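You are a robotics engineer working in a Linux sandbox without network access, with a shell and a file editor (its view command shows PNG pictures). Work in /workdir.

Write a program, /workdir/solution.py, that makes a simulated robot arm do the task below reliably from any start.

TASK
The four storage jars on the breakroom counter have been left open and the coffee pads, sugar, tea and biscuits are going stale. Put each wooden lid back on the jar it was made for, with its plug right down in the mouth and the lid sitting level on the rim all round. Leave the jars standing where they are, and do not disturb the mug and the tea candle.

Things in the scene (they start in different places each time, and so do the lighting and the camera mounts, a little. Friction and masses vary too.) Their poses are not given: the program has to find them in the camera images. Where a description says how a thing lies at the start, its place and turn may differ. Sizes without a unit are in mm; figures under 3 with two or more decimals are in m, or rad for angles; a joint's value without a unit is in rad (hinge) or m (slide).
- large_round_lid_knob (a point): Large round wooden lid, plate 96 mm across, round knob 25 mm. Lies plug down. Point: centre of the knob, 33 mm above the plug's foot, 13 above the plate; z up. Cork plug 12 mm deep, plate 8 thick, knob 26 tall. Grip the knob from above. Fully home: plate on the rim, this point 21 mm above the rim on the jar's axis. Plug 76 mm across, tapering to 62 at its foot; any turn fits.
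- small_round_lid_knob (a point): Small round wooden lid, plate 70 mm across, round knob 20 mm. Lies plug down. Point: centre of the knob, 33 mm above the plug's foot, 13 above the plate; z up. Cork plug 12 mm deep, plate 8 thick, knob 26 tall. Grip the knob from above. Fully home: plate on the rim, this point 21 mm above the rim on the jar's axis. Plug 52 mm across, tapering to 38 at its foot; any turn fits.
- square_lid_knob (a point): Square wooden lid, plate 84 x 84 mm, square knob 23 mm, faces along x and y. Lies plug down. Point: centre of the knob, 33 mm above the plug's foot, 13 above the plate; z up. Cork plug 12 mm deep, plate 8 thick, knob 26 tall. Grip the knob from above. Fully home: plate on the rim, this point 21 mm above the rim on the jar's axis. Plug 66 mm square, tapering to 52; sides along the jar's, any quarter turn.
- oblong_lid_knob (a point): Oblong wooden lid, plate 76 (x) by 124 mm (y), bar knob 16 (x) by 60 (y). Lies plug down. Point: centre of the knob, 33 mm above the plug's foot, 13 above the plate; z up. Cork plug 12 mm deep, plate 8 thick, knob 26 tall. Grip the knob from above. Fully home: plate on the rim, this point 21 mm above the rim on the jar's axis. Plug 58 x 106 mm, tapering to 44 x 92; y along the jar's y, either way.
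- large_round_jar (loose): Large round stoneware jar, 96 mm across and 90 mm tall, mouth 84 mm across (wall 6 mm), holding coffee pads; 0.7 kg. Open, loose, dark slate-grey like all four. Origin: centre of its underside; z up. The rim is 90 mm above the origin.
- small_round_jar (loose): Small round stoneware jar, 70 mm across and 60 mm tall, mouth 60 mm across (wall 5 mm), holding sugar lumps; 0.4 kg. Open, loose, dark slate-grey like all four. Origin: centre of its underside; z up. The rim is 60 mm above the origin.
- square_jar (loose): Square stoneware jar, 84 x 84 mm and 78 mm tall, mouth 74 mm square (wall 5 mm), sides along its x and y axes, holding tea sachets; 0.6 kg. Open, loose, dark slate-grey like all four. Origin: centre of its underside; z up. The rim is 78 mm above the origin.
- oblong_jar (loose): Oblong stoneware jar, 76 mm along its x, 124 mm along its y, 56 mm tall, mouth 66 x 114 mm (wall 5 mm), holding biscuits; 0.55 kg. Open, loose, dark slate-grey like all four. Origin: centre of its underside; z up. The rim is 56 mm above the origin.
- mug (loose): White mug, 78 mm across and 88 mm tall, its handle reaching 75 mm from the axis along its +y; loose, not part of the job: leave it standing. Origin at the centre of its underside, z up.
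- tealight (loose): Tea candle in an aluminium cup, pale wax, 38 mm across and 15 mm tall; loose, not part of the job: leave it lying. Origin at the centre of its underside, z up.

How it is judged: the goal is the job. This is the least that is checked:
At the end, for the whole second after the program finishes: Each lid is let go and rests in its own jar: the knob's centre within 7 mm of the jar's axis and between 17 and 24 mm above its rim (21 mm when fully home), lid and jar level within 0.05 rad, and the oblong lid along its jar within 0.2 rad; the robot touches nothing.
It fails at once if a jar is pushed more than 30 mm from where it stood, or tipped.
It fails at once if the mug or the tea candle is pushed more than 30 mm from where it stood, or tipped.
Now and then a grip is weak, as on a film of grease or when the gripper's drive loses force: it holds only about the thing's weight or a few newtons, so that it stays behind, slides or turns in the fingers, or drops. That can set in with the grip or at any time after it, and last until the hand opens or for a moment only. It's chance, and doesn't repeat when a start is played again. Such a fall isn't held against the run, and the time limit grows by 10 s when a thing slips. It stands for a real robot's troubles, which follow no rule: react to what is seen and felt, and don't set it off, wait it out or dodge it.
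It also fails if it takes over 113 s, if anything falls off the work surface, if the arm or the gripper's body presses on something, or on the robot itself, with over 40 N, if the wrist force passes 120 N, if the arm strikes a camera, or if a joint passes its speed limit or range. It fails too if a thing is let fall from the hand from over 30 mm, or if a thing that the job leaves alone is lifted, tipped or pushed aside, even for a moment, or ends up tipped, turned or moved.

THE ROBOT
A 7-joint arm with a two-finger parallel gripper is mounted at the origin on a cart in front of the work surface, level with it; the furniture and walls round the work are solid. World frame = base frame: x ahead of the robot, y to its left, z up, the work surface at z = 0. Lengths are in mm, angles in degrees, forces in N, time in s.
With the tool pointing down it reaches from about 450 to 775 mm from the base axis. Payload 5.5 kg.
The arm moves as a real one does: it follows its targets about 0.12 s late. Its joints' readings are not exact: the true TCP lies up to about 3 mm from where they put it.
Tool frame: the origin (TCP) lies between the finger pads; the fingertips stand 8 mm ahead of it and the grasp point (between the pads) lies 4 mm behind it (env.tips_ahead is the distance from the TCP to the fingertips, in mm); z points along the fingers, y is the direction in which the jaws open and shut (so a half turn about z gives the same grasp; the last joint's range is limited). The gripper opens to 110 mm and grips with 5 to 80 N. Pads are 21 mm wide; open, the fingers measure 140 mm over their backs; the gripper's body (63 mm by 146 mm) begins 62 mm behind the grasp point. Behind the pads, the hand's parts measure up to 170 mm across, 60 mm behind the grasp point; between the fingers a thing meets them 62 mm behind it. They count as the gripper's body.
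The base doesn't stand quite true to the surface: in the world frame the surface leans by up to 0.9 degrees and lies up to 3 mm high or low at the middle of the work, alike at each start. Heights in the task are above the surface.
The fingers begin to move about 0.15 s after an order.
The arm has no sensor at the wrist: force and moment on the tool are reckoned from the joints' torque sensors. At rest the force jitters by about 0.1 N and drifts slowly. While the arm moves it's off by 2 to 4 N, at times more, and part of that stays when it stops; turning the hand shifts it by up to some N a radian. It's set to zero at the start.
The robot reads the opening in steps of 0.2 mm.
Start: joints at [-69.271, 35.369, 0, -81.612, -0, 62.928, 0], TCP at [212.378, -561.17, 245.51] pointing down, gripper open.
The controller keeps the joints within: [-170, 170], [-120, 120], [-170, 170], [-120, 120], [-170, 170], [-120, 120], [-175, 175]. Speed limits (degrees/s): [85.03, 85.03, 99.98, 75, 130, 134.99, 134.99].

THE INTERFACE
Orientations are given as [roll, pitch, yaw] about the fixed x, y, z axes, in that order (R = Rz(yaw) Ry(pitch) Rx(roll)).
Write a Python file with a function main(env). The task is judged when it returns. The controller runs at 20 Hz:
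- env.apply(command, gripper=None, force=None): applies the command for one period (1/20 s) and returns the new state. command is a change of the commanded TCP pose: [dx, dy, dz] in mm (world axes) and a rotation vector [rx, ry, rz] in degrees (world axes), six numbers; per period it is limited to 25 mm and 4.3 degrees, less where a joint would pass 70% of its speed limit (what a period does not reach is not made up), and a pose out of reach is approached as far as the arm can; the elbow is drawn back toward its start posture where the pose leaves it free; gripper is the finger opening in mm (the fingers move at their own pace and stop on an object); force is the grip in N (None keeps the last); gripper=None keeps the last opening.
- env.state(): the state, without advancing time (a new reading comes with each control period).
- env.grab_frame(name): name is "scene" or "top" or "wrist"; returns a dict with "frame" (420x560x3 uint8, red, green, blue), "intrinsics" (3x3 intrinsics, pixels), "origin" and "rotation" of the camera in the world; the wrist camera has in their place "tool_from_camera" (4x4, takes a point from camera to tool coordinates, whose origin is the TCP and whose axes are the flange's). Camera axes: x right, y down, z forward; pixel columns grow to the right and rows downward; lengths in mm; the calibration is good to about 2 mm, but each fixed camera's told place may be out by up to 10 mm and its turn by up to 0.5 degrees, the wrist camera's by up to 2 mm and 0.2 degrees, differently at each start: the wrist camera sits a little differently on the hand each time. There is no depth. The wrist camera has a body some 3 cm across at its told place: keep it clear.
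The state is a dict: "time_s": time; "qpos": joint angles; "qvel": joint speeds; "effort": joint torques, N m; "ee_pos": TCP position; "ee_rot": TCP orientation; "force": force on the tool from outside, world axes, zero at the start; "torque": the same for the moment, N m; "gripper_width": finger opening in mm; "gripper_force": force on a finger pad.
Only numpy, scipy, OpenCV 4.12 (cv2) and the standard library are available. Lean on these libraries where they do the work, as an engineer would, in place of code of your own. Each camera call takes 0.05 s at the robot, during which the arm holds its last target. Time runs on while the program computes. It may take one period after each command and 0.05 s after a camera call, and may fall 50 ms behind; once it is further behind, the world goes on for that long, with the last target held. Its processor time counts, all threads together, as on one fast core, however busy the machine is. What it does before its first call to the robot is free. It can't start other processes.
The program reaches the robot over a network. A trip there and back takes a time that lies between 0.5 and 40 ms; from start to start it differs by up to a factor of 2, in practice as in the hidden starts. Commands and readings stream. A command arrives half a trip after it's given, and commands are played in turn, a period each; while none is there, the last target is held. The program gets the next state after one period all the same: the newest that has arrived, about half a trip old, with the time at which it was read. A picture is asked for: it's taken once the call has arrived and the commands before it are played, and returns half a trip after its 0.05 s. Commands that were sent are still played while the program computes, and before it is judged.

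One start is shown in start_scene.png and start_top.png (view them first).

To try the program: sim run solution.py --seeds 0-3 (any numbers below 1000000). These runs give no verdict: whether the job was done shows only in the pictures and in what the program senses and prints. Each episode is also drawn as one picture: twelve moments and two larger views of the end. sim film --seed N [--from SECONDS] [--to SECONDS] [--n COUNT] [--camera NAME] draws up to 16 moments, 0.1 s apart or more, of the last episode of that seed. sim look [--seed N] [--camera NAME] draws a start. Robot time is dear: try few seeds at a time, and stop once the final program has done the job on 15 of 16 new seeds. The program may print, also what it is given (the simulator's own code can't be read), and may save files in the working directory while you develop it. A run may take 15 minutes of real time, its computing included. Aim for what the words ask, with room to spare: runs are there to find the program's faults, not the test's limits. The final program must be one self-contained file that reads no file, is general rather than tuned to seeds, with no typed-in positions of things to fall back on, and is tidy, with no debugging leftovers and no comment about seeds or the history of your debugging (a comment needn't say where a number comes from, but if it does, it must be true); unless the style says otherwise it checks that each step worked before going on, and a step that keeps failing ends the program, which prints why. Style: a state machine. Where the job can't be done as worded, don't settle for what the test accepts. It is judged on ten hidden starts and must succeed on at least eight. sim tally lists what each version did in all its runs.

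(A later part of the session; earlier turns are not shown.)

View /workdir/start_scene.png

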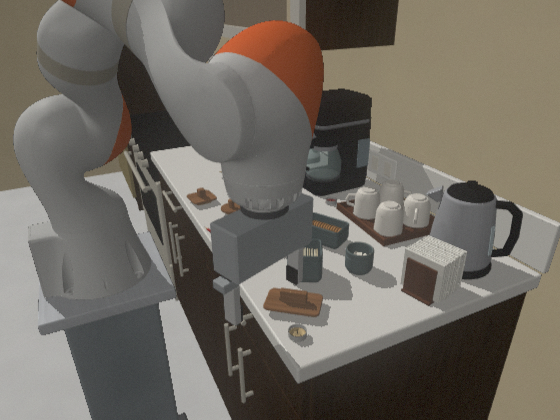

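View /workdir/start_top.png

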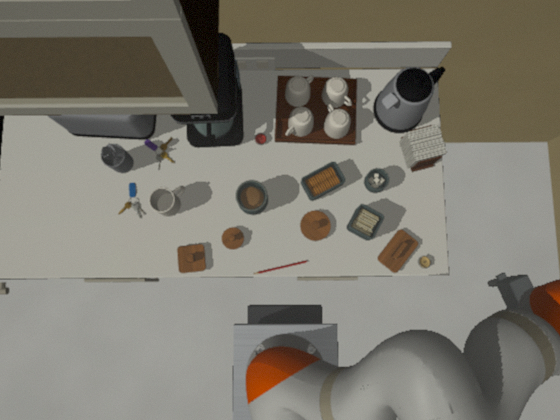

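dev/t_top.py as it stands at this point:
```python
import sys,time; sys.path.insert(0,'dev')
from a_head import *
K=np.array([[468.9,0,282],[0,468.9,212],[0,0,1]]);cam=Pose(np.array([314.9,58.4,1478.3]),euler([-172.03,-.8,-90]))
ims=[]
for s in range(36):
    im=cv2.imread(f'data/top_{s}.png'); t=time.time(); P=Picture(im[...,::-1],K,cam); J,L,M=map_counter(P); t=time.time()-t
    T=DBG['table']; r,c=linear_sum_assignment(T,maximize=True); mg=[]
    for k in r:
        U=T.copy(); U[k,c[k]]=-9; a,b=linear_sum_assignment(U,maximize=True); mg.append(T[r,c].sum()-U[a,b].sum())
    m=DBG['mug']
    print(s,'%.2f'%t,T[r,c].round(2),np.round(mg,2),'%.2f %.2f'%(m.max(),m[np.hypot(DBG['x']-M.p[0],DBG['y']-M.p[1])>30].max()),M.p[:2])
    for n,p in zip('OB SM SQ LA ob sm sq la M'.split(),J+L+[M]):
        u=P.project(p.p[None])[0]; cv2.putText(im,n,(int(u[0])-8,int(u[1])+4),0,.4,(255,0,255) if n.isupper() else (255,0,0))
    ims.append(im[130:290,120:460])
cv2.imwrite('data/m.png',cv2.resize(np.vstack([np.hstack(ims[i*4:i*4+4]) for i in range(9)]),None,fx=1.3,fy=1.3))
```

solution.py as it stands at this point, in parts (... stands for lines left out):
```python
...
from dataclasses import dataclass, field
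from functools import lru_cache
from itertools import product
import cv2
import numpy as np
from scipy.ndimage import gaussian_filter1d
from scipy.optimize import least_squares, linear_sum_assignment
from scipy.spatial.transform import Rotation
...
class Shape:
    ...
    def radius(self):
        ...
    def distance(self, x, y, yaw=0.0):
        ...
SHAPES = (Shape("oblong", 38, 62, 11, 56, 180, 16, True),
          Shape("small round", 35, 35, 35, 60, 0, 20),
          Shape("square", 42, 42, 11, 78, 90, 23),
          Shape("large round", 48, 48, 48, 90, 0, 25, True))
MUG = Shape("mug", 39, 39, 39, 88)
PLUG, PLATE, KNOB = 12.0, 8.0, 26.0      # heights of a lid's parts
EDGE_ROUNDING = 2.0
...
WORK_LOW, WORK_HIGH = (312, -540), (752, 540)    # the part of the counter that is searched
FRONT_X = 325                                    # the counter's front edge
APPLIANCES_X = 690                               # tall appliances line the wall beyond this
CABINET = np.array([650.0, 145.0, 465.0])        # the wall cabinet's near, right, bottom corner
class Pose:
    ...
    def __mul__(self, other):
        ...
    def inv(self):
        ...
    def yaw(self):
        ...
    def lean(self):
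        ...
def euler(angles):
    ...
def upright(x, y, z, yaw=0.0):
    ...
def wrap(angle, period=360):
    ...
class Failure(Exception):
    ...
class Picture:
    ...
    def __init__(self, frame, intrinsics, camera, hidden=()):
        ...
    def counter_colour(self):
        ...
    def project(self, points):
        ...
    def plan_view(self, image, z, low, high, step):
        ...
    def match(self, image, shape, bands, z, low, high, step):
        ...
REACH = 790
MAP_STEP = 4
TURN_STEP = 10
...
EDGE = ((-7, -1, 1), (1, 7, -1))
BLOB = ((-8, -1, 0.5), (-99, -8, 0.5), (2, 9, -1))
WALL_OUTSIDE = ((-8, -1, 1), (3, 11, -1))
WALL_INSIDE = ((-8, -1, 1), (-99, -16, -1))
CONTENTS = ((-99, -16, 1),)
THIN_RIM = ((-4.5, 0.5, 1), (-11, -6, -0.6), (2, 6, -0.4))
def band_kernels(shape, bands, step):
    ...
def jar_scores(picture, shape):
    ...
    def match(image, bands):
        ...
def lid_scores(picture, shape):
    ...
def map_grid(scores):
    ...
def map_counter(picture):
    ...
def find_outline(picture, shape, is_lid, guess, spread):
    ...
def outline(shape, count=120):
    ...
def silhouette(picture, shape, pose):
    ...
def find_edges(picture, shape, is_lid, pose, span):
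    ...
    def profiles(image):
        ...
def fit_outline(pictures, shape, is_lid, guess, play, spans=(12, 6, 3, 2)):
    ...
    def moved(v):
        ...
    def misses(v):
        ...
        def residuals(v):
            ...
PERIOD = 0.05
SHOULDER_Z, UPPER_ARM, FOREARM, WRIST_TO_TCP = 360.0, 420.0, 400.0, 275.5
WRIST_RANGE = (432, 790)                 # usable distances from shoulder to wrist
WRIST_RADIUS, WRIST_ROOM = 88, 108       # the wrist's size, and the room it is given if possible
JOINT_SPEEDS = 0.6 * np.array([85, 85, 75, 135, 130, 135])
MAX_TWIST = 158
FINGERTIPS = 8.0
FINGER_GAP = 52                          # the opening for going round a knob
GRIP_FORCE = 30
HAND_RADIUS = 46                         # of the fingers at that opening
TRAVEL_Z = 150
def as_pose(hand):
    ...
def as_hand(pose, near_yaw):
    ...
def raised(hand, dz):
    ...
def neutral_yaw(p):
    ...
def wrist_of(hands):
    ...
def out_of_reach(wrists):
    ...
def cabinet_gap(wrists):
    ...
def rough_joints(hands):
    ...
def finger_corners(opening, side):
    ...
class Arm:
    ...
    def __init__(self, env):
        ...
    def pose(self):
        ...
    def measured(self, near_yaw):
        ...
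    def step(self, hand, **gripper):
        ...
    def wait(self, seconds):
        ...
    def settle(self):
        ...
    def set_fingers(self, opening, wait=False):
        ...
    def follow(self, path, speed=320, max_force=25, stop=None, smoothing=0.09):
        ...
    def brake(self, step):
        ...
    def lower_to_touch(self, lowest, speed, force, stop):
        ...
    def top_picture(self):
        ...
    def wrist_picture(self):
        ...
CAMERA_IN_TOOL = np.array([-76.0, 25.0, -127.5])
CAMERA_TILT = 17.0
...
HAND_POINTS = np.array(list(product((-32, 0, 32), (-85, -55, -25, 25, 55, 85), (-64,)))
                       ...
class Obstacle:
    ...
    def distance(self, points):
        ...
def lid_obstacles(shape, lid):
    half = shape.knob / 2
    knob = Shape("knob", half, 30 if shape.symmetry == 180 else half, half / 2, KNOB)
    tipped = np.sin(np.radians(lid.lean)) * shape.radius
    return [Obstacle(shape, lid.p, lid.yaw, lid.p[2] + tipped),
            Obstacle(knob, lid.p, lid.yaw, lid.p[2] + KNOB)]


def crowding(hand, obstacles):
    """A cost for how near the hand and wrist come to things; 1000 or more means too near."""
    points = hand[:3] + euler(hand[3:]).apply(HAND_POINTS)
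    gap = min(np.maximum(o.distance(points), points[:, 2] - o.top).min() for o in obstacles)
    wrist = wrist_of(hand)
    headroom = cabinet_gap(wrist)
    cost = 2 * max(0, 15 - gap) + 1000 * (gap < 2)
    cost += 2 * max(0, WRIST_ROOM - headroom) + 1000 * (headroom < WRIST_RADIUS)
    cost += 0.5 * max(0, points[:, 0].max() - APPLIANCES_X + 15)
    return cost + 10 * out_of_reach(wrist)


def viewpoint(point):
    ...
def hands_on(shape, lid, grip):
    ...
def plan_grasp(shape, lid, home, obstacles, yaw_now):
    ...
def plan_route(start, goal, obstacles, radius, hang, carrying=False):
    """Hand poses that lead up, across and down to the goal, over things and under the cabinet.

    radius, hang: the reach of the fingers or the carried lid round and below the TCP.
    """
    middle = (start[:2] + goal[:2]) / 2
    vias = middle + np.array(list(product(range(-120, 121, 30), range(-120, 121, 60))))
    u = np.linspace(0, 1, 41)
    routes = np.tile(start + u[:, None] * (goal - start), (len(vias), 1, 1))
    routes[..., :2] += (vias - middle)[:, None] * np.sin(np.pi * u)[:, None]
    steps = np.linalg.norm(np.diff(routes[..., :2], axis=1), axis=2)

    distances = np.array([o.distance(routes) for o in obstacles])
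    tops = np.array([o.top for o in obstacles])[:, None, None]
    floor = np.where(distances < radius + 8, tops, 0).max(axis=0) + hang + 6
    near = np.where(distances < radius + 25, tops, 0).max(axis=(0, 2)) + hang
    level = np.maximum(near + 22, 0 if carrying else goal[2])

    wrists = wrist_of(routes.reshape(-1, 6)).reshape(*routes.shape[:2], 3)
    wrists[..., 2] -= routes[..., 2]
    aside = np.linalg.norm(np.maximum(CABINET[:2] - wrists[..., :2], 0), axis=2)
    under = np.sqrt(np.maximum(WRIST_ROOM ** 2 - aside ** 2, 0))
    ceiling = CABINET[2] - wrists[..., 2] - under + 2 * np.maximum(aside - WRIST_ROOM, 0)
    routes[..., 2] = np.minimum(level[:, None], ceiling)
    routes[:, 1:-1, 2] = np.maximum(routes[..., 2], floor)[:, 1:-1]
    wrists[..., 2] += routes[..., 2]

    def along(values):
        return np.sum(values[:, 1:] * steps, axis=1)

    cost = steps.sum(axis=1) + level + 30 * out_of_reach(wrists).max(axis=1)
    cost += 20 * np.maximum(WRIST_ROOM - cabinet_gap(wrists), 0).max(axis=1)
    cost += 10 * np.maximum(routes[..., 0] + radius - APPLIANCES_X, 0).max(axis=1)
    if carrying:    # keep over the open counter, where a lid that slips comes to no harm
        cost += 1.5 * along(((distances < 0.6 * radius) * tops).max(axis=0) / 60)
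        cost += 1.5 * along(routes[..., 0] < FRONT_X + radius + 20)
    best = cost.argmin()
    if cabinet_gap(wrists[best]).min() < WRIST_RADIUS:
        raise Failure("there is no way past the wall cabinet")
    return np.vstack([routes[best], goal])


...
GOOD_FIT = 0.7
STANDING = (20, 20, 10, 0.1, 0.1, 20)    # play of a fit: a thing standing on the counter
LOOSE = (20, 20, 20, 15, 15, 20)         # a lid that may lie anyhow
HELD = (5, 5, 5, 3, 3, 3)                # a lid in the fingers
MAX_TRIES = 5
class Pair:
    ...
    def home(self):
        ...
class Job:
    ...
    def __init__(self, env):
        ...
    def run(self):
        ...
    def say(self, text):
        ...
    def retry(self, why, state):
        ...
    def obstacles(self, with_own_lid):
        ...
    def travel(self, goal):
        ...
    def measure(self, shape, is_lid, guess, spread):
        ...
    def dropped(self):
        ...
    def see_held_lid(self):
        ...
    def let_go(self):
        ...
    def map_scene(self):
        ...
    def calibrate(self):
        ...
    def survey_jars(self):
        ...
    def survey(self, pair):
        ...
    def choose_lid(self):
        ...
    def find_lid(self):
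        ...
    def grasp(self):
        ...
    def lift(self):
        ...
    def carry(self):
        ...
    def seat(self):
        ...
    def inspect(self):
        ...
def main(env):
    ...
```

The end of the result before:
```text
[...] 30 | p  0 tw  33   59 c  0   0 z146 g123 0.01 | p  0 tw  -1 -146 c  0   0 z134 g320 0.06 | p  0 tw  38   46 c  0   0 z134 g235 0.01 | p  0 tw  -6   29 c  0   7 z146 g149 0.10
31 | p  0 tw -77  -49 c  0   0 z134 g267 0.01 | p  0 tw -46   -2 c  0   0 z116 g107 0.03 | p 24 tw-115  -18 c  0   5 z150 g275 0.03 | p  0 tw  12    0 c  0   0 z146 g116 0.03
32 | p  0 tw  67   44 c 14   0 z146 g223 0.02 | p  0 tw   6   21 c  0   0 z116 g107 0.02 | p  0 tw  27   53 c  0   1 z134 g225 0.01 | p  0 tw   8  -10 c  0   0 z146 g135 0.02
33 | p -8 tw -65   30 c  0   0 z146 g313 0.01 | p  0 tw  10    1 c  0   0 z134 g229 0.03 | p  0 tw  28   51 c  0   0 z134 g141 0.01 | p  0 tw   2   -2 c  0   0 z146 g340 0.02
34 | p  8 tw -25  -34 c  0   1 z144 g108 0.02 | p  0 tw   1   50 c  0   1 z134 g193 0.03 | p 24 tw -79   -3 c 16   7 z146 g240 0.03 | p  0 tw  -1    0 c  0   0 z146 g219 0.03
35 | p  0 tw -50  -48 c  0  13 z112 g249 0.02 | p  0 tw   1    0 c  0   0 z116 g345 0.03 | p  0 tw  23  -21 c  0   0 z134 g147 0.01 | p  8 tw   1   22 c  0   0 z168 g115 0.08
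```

```bash
cd /workdir; python3 - <<'E'
s=open('dev/b_motion.py').read()
s=s.replace('''def crowding(hand, obstacles):''','''def among_appliances(points):
    """How far points reach in among the appliances, which stand furthest out under the cabinet."""
    limit = APPLIANCES_X + np.clip(CABINET[1] - 50 - points[..., 1], -10, 45)
    return np.maximum(points[..., 0] - limit, 0)


def crowding(hand, obstacles):''')
s=s.replace("0.5 * max(0, points[:, 0].max() - APPLIANCES_X + 15)","among_appliances(points).max()")
s=s.replace("    cost += 10 * np.maximum(routes[..., 0] + radius - APPLIANCES_X, 0).max(axis=1)\n","""    parts = HAND_POINTS @ euler(routes[0, :, 3:]).as_matrix().transpose(0, 2, 1)
    cost += 10 * among_appliances(routes[..., None, :3] + parts).mean(axis=1).max(axis=1)
""")
s=s.replace(".mean(axis=1).max(axis=1)",".max(axis=(1, 2))")
open('dev/b_motion.py','w').write(s)
E
cat > dev/mk.sh <<'E'
cd /workdir; cat dev/a_head.py dev/b_motion.py dev/c_job.py > solution.py; cat solution.py dev/rec.py > dev/run.py
E
sh dev/mk.sh; time sim run dev/run.py --seeds 1
```

```text
seed 1: ran (78.55 s, 1.45 s of it while the program computed)
  peaks (forces smoothed over 0.04 s; joint_speed as a share of its limit): {'wrist_N': 18.69, 'joint_speed': 0.59}
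  printed:
       measure square True [ 358.7 -304.8   26.1] 74.6 1.0 [ 10.7 -12.8   6.1]
       measure square True [ 356.3 -305.6   26.7] 74.7 1.0 [  8.3 -13.6   6.7]
    [  4.4 s] wrist camera off by [-1.  -1.5] mm, top camera by [ 10.7 -12.8] mm
       measure oblong False [ 461.6 -410.6   63.8] 102.7 0.99 [-1.1 -5.9  7.8]
       measure square False [ 513.8 -271.    83.6] 21.8 1.0 [ 3.1 -6.2  5.6]
       measure small round False [584.8 -71.9  61. ] -0.1 0.97 [ 6.2 -3.1  1. ]
       measure large round False [476.5 258.3  88.6] 0.3 0.9 [ 5.8  7.1 -1.4]
       measure oblong True [ 434.1 -160.4   23.9] 149.7 1.0 [-0.6 -3.6  3.9]
       plan [ 434.1 -160.4   37.9  180.    -0.   239.7] [ 461.6 -410.6   85.8  180.    -0.   192.7]
       held [ 0.  -0.4  0.3] [1.1 0.3 0.1] 0.92 15.972 29.999723732471466
       held [ 0.   0.  -0.2] [-0.1  0.2  0. ] 0.92 15.972 29.999376833438873
       route [[434.0, -160.0, 139.0, 180.0, -0.0, 240.0], [420.0, -223.0, 139.0, 180.0, -0.0, 228.0], [418.0, -286.0, 139.0, 180.0, -0.0, 216.0], [433.0, -348.0, 139.0, 180.0, -0.0, 204.0], [462.0, -411.0, 139.0, 180.0, -0.0, 193.0]]
       held [ 0.1  0.1 -0.2] [-0.   0.7 -0. ] 0.97 15.972 29.9994295835495
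       seat [-0.3 -0.2  0.1  0.  -0.  -0.1] 1.6
       touch 2.8 [ 1.   8.6 14.1]
       inspect [ 0.7 -0.9  0. ] -0.0 0.8 0.99
    [ 29.6 s] oblong: closed
       measure small round True [424.1 135.7  18.6] -0.6 0.99 [-2.6  0.5 -1.4]
       plan [424.1 135.7  32.6 180.   -0.  209.4] [584.8 -71.9  83.  180.    0.  179.9]
       held [-0.3 -0.5  1.5] [-0.1 -0.3 -0.1] 1.0 19.844 6.2401896715164185
       held [ -0.1   0.  -12. ] [ 0.5  0.2 -0.1] 0.98 19.602 6.229299008846283
    [ 37.2 s] small round: the lid slipped as it was lifted
       measure small round True [424.1 135.6  18.7] -0.1 0.99 [ 0.  -0.1  0.1]
       plan [424.1 135.6  32.7 180.   -0.  209.9] [584.8 -71.9  83.  180.    0.  179.9]
       held [-0.3 -0.5  1.4] [ 0.2 -0.2 -0.1] 1.0 19.36 29.998600780963898
       held [0.  0.  0.1] [ 0.   0.  -0.1] 1.0 19.36 29.99791771173477
       route [[424.0, 136.0, 116.0, 180.0, -0.0, 210.0], [485.0, 126.0, 116.0, 180.0, -0.0, 202.0], [534.0, 92.0, 116.0, 180.0, -0.0, 195.0], [566.0, 22.0, 116.0, 180.0, -0.0, 187.0], [585.0, -72.0, 116.0, 180.0, 0.0, 180.0]]
       held [-0.  0. -0.] [ 0.  -0.3 -0.1] 0.95 19.36 29.99794453382492
       seat [ 0.5  0.2 -1.5  0.   0.   0. ] 0.5
       touch 0.8 [ 0.1  6.3 22.1]
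       inspect [ 1.3 -0.8  1.4] -0.0 5.5 0.99
    [ 50.4 s] small round: closed
       measure square True [ 357.8 -306.7   26.2] 74.6 1.0 [-0.9 -1.9  6.2]
       plan [ 357.8 -306.7   40.2  180.     0.   164.6] [ 513.8 -271.   105.6  180.    -0.   201.8]
       held [-0.1  0.3  0.1] [-0.3  0.9  0.6] 0.95 22.99 29.892069697380066
       held [ 0.1  0.1 -0.2] [-0.   0.2 -0. ] 0.94 22.99 29.870112240314484
       route [[358.0, -307.0, 140.0, 180.0, 0.0, 165.0], [397.0, -298.0, 140.0, 180.0, 0.0, 174.0], [436.0, -289.0, 140.0, 180.0, -0.0, 183.0], [475.0, -280.0, 140.0, 180.0, -0.0, 192.0], [514.0, -271.0, 140.0, 180.0, -0.0, 202.0]]
       held [ 0.   0.1 -0.2] [-0.1  0.1 -0.1] 0.92 22.99 29.869794845581055
       seat [ 0.4  0.   0.3  0.  -0.  -0.5] 1.3
       touch -0.8 [-1.3  9.1 15.4]
       inspect [ 0.7 -1.  -0. ] 0.2 0.6 1.0
    [ 63.8 s] square: closed
       measure large round True [479.5  25.5  20.4] -0.2 0.99 [ 0.8 -1.7  0.4]
       plan [479.5  25.5  34.4 180.    0.  194.8] [476.5 258.3 110.6 180.    0.  210.3]
       held [-0.6 -0.5  0.6] [-0.2  0.1  0. ] 0.99 24.442 30.005380511283875
       held [0. 0. 0.] [0.1 0.1 0. ] 1.0 24.442 29.99958246946335
       route [[479.0, 26.0, 144.0, 180.0, 0.0, 195.0], [479.0, 84.0, 144.0, 180.0, 0.0, 199.0], [478.0, 142.0, 144.0, 180.0, 0.0, 203.0], [477.0, 200.0, 144.0, 180.0, 0.0, 206.0], [476.0, 258.0, 144.0, 180.0, 0.0, 210.0]]
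       held [ 0.1  0.  -0.1] [ 0.1 -0.  -0. ] 0.81 24.442 29.99953955411911
       seat [ 0.4  0.5 -0.5  0.   0.   0. ] 0.3
       touch -0.4 [-2.   6.7 24.1]
       inspect [ 0.4  0.4 -0.2] 0.4 2.2 0.97
    [ 77.0 s] large round: closed
    [ 77.0 s] all four jars are closed
    rec 30963
seed 1 drawn, picture: /workdir/pics/film_3_1.png
1 run

real	1m55.239s
user	0m0.038s
sys	0m0.000s
```

View /workdir/pics/film_3_1.png

```bash
cd /workdir; cat > dev/show.py <<'E'
import pickle,cv2,numpy as np,sys
fr,log=pickle.load(open(f'data/r_{sys.argv[1]}.pkl','rb'))
t0,t1=(float(a) for a in sys.argv[2:4]) if len(sys.argv)>2 else (0,999)
ims=[cv2.putText(f['frame'][...,::-1].copy(),'%.1f'%s['time_s'],(5,25),0,.8,(0,255,0),2) for n,f,s in fr if t0<=s['time_s']<=t1]
n=5 if len(ims)>12 else 3
while len(ims)%n: ims.append(ims[0]*0)
m=np.vstack([np.hstack(ims[i:i+n]) for i in range(0,len(ims),n)])
cv2.imwrite('data/m.png',cv2.resize(m,None,fx=3/n,fy=3/n,interpolation=cv2.INTER_AREA))
E
cat > dev/tr.py <<'E'
import pickle,numpy as np,sys
np.set_printoptions(precision=1,suppress=True)
fr,log=pickle.load(open(f'data/r_{sys.argv[1]}.pkl','rb'))
for s in log:
    if float(sys.argv[2])<=s['time_s']<=float(sys.argv[3]): print('%.2f'%s['time_s'],s['ee_pos'],s['force'],'%.1f %.1f'%(s['gripper_width'],s['gripper_force']),'%.2f'%abs(s['qvel']).max())
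E
python3 dev/show.py 30963; python3 dev/tr.py 30963 44.8 48.8
```

View /workdir/data/m.png

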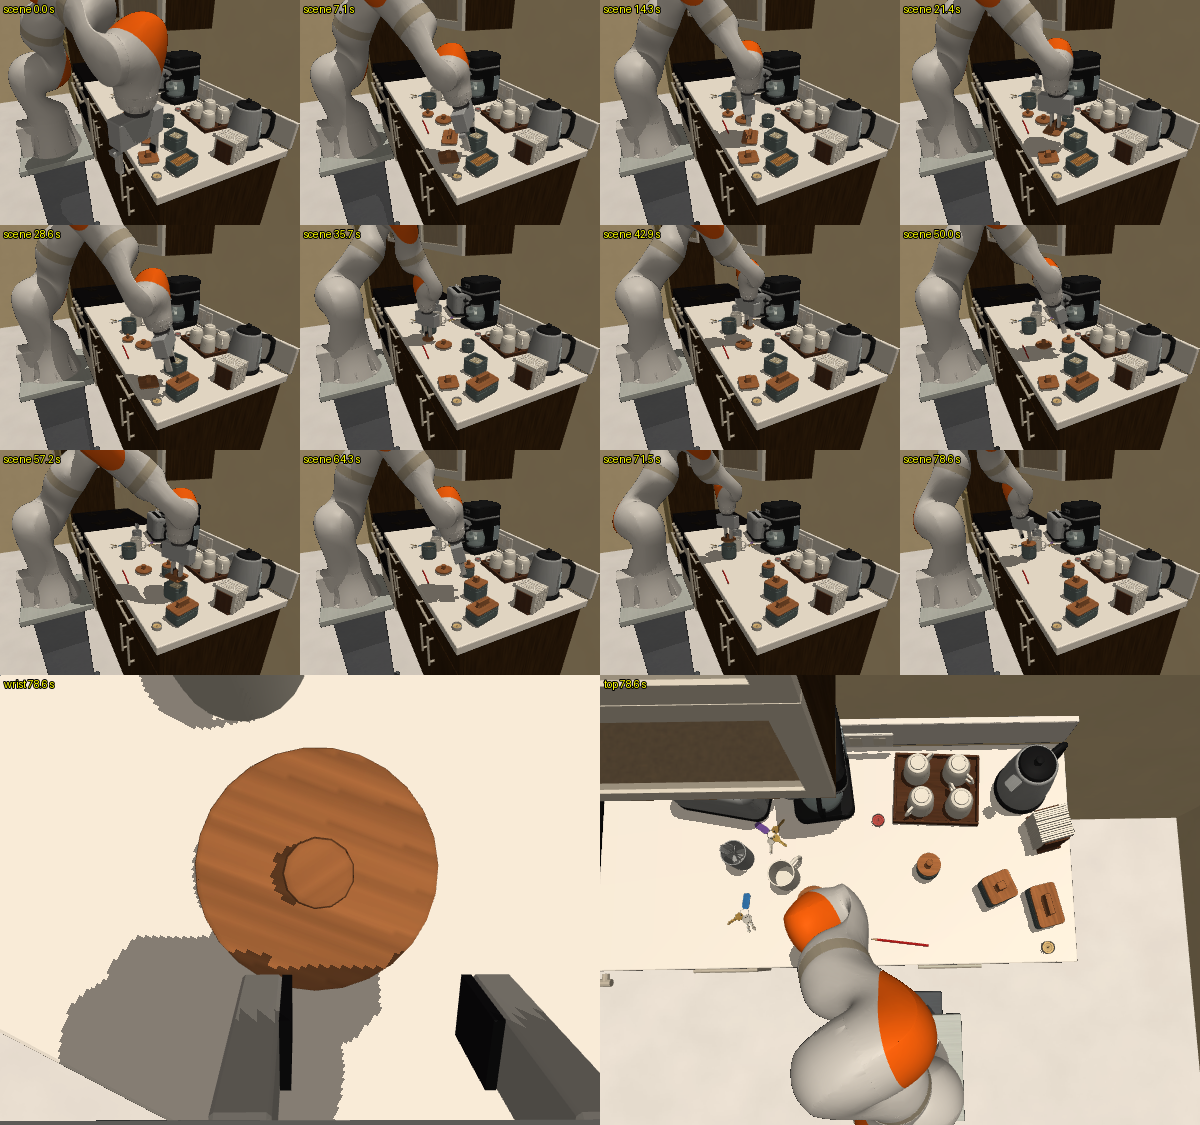

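```text
44.82 [584.8 -71.8 115. ] [ 2.8  5.3 -1.5] 19.4 30.0 0.76
44.87 [584.8 -71.9 115. ] [ 2.9  5.5 -1.4] 19.4 30.0 0.76
45.03 [584.8 -71.9 115. ] [ 2.9  5.4 -1.4] 19.4 30.0 0.22
45.08 [584.8 -71.9 115. ] [ 2.8  5.6 -1.4] 19.4 30.0 0.39
45.13 [584.8 -71.9 114.9] [ 2.9  5.2 -1. ] 19.4 30.0 0.57
45.18 [584.9 -71.9 114.6] [ 2.6  5.4 -0.4] 19.4 30.0 1.20
45.23 [584.9 -71.8 113.8] [2.4 5.5 0. ] 19.4 30.0 2.28
45.28 [585.  -71.8 112.3] [3.1 6.2 0.8] 19.4 30.0 3.47
45.33 [585.  -71.8 110.4] [ 3.3  6.2 -0.1] 19.4 30.0 4.19
45.38 [585.1 -71.8 108.1] [ 4.2  6.  -0.2] 19.4 30.0 4.60
45.43 [585.1 -71.7 105.7] [ 3.2  6.3 -0.2] 19.4 30.0 4.73
45.48 [585.2 -71.7 103.2] [ 2.9  6.1 -1.2] 19.4 30.0 4.85
45.53 [585.2 -71.7 100.8] [ 1.9  6.1 -1.1] 19.4 30.0 4.85
45.58 [585.3 -71.7  98.3] [ 1.9  5.  -0.4] 19.4 30.0 4.84
45.63 [585.3 -71.6  95.8] [ 1.3  5.6 -0.8] 19.4 30.0 4.82
45.68 [585.3 -71.6  93.4] [ 2.5  5.  -0.3] 19.4 30.0 4.56
45.73 [585.3 -71.6  91.2] [ 2.2  4.  -0.8] 19.4 30.0 3.77
45.78 [585.3 -71.6  89.5] [ 2.5  4.7 -1.2] 19.4 30.0 2.66
45.83 [585.2 -71.6  88.5] [ 2.6  4.7 -0.7] 19.4 30.0 1.53
45.88 [585.2 -71.6  87.9] [ 1.6  5.  -0.4] 19.4 30.0 0.77
45.93 [585.3 -71.6  87.7] [1.5 5.8 0.1] 19.4 30.0 0.59
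45.98 [585.3 -71.6  87.6] [ 1.3  5.5 -0.1] 19.4 30.0 0.54
46.03 [585.3 -71.6  87.6] [ 1.3  5.6 -0.1] 19.4 30.0 0.51
46.08 [585.3 -71.6  87.6] [ 0.9  5.6 -0.1] 19.4 30.0 0.53
46.13 [585.3 -71.6  87.6] [ 1.   5.6 -0.1] 19.4 30.0 0.49
46.18 [585.3 -71.6  87.6] [ 1.2  5.4 -0.1] 19.4 30.0 0.49
46.23 [585.3 -71.6  87.6] [ 1.2  5.6 -0.1] 19.4 30.0 0.45
46.28 [585.3 -71.6  87.6] [ 1.3  5.5 -0.1] 19.4 30.0 0.50
46.33 [585.3 -71.6  87.6] [1.3 5.5 0.1] 19.4 30.0 0.48
46.38 [585.3 -71.6  87.6] [ 1.1  5.6 -0.2] 19.4 30.0 0.51
46.43 [585.3 -71.6  87.6] [ 1.   5.4 -0.2] 19.4 30.0 0.45
46.48 [585.3 -71.6  87.6] [ 1.1  5.5 -0. ] 19.4 30.0 0.43
46.53 [585.3 -71.6  87.6] [ 1.   5.6 -0.1] 19.4 30.0 0.44
46.58 [585.3 -71.6  87.6] [ 1.   5.5 -0.1] 19.4 30.0 0.45
46.63 [585.3 -71.6  87.6] [ 1.   5.5 -0.1] 19.4 30.0 0.46
46.68 [585.3 -71.6  87.6] [ 1.   5.5 -0. ] 19.4 30.0 0.40
46.73 [585.3 -71.6  87.6] [ 1.   5.3 -0.1] 19.4 30.0 0.41
46.78 [585.3 -71.6  87.6] [ 1.1  5.4 -0.1] 19.4 30.0 0.39
46.83 [585.3 -71.6  87.6] [ 1.1  5.3 -0.1] 19.4 30.0 0.40
46.88 [585.3 -71.6  87.6] [ 1.1  5.2 -0.2] 19.4 30.0 0.37
46.93 [585.3 -71.6  87.6] [1.2 5.4 0.1] 19.4 30.0 0.38
46.98 [585.3 -71.6  87.6] [1.1 5.5 0. ] 19.4 30.0 0.35
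47.03 [585.3 -71.6  87.6] [1.1 5.6 0.1] 19.4 30.0 0.32
47.08 [585.3 -71.6  87.4] [1.1 5.7 0.2] 19.4 30.0 0.55
47.13 [585.3 -71.6  87.1] [1.  5.6 0.4] 19.4 30.0 0.80
47.18 [585.3 -71.6  86.7] [ 1.2  5.3 -0.3] 19.4 30.0 0.93
47.23 [585.3 -71.6  86.2] [ 1.3  5.3 -0.6] 19.4 30.0 0.93
47.28 [585.3 -71.6  85.7] [ 1.4  5.9 -0.7] 19.4 30.0 0.97
47.33 [585.3 -71.6  85.2] [ 1.   5.5 -0.7] 19.4 30.0 1.02
47.38 [585.3 -71.6  84.7] [ 0.7  5.2 -0.8] 19.4 30.0 1.01
47.43 [585.3 -71.6  84.2] [ 1.1  4.9 -0.1] 19.4 30.0 1.00
47.48 [585.3 -71.6  83.7] [ 0.9  5.3 -0.3] 19.4 30.0 1.00
47.53 [585.3 -71.6  83.2] [1.2 4.9 0.1] 19.4 30.0 0.98
47.58 [585.3 -71.6  82.7] [0.8 5.  4.2] 19.4 30.0 0.89
47.63 [585.4 -71.6  82.4] [ 0.7  5.4 12.5] 19.4 30.1 0.88
47.68 [585.6 -71.7  82.2] [ 0.1  6.3 22.1] 19.4 30.1 0.47
47.73 [585.7 -71.6  82.3] [ 1.2  5.6 14. ] 19.4 30.1 0.47
47.78 [585.7 -71.7  82.5] [2.2 5.  8.6] 19.4 30.0 0.29
47.83 [585.6 -71.7  82.6] [2.9 5.  6.5] 19.4 30.0 0.30
47.88 [585.5 -71.7  82.5] [2.5 5.4 0.8] 26.1 0.0 0.28
47.93 [585.4 -71.6  82.4] [2.8 5.4 0.9] 41.1 0.0 0.21
47.98 [585.3 -71.6  82.4] [2.8 5.6 1. ] 48.2 0.0 0.26
48.03 [585.3 -71.6  82.4] [2.8 5.5 1.1] 50.6 0.0 0.33
48.08 [585.3 -71.6  82.4] [3.  5.7 0.9] 51.5 0.0 0.28
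48.13 [585.3 -71.6  82.4] [2.8 5.5 0.8] 51.8 0.0 0.24
48.18 [585.3 -71.6  82.4] [3.  5.5 1. ] 52.0 0.0 0.26
48.23 [585.3 -71.6  82.4] [2.9 5.7 1.2] 52.0 0.0 0.20
48.28 [585.3 -71.6  82.4] [3.  5.5 1. ] 52.0 0.0 0.20
48.33 [585.3 -71.6  82.4] [2.9 5.6 1.2] 52.0 0.0 0.23
48.38 [585.3 -71.6  82.4] [2.9 5.5 1.1] 52.0 0.0 0.22
48.43 [585.3 -71.6  82.5] [3.  5.7 0.4] 52.0 0.0 0.66
48.48 [585.3 -71.6  83.2] [ 3.1  5.4 -0.6] 52.0 0.0 2.40
48.53 [585.2 -71.6  85. ] [ 3.   5.4 -1.2] 52.0 0.0 5.43
48.58 [585.2 -71.6  88.5] [ 1.6  5.8 -0.7] 52.0 0.0 7.89
48.63 [585.2 -71.6  92.8] [ 0.5  6.3 -0.3] 52.0 0.0 8.44
48.68 [585.4 -71.6  96.9] [2.  5.8 0.3] 52.0 0.0 6.66
48.73 [585.5 -71.6  99.7] [1.4 6.1 0.6] 52.0 0.0 4.15
48.78 [585.5 -71.6 101.3] [2.4 6.4 0.2] 52.0 0.0 2.05
```

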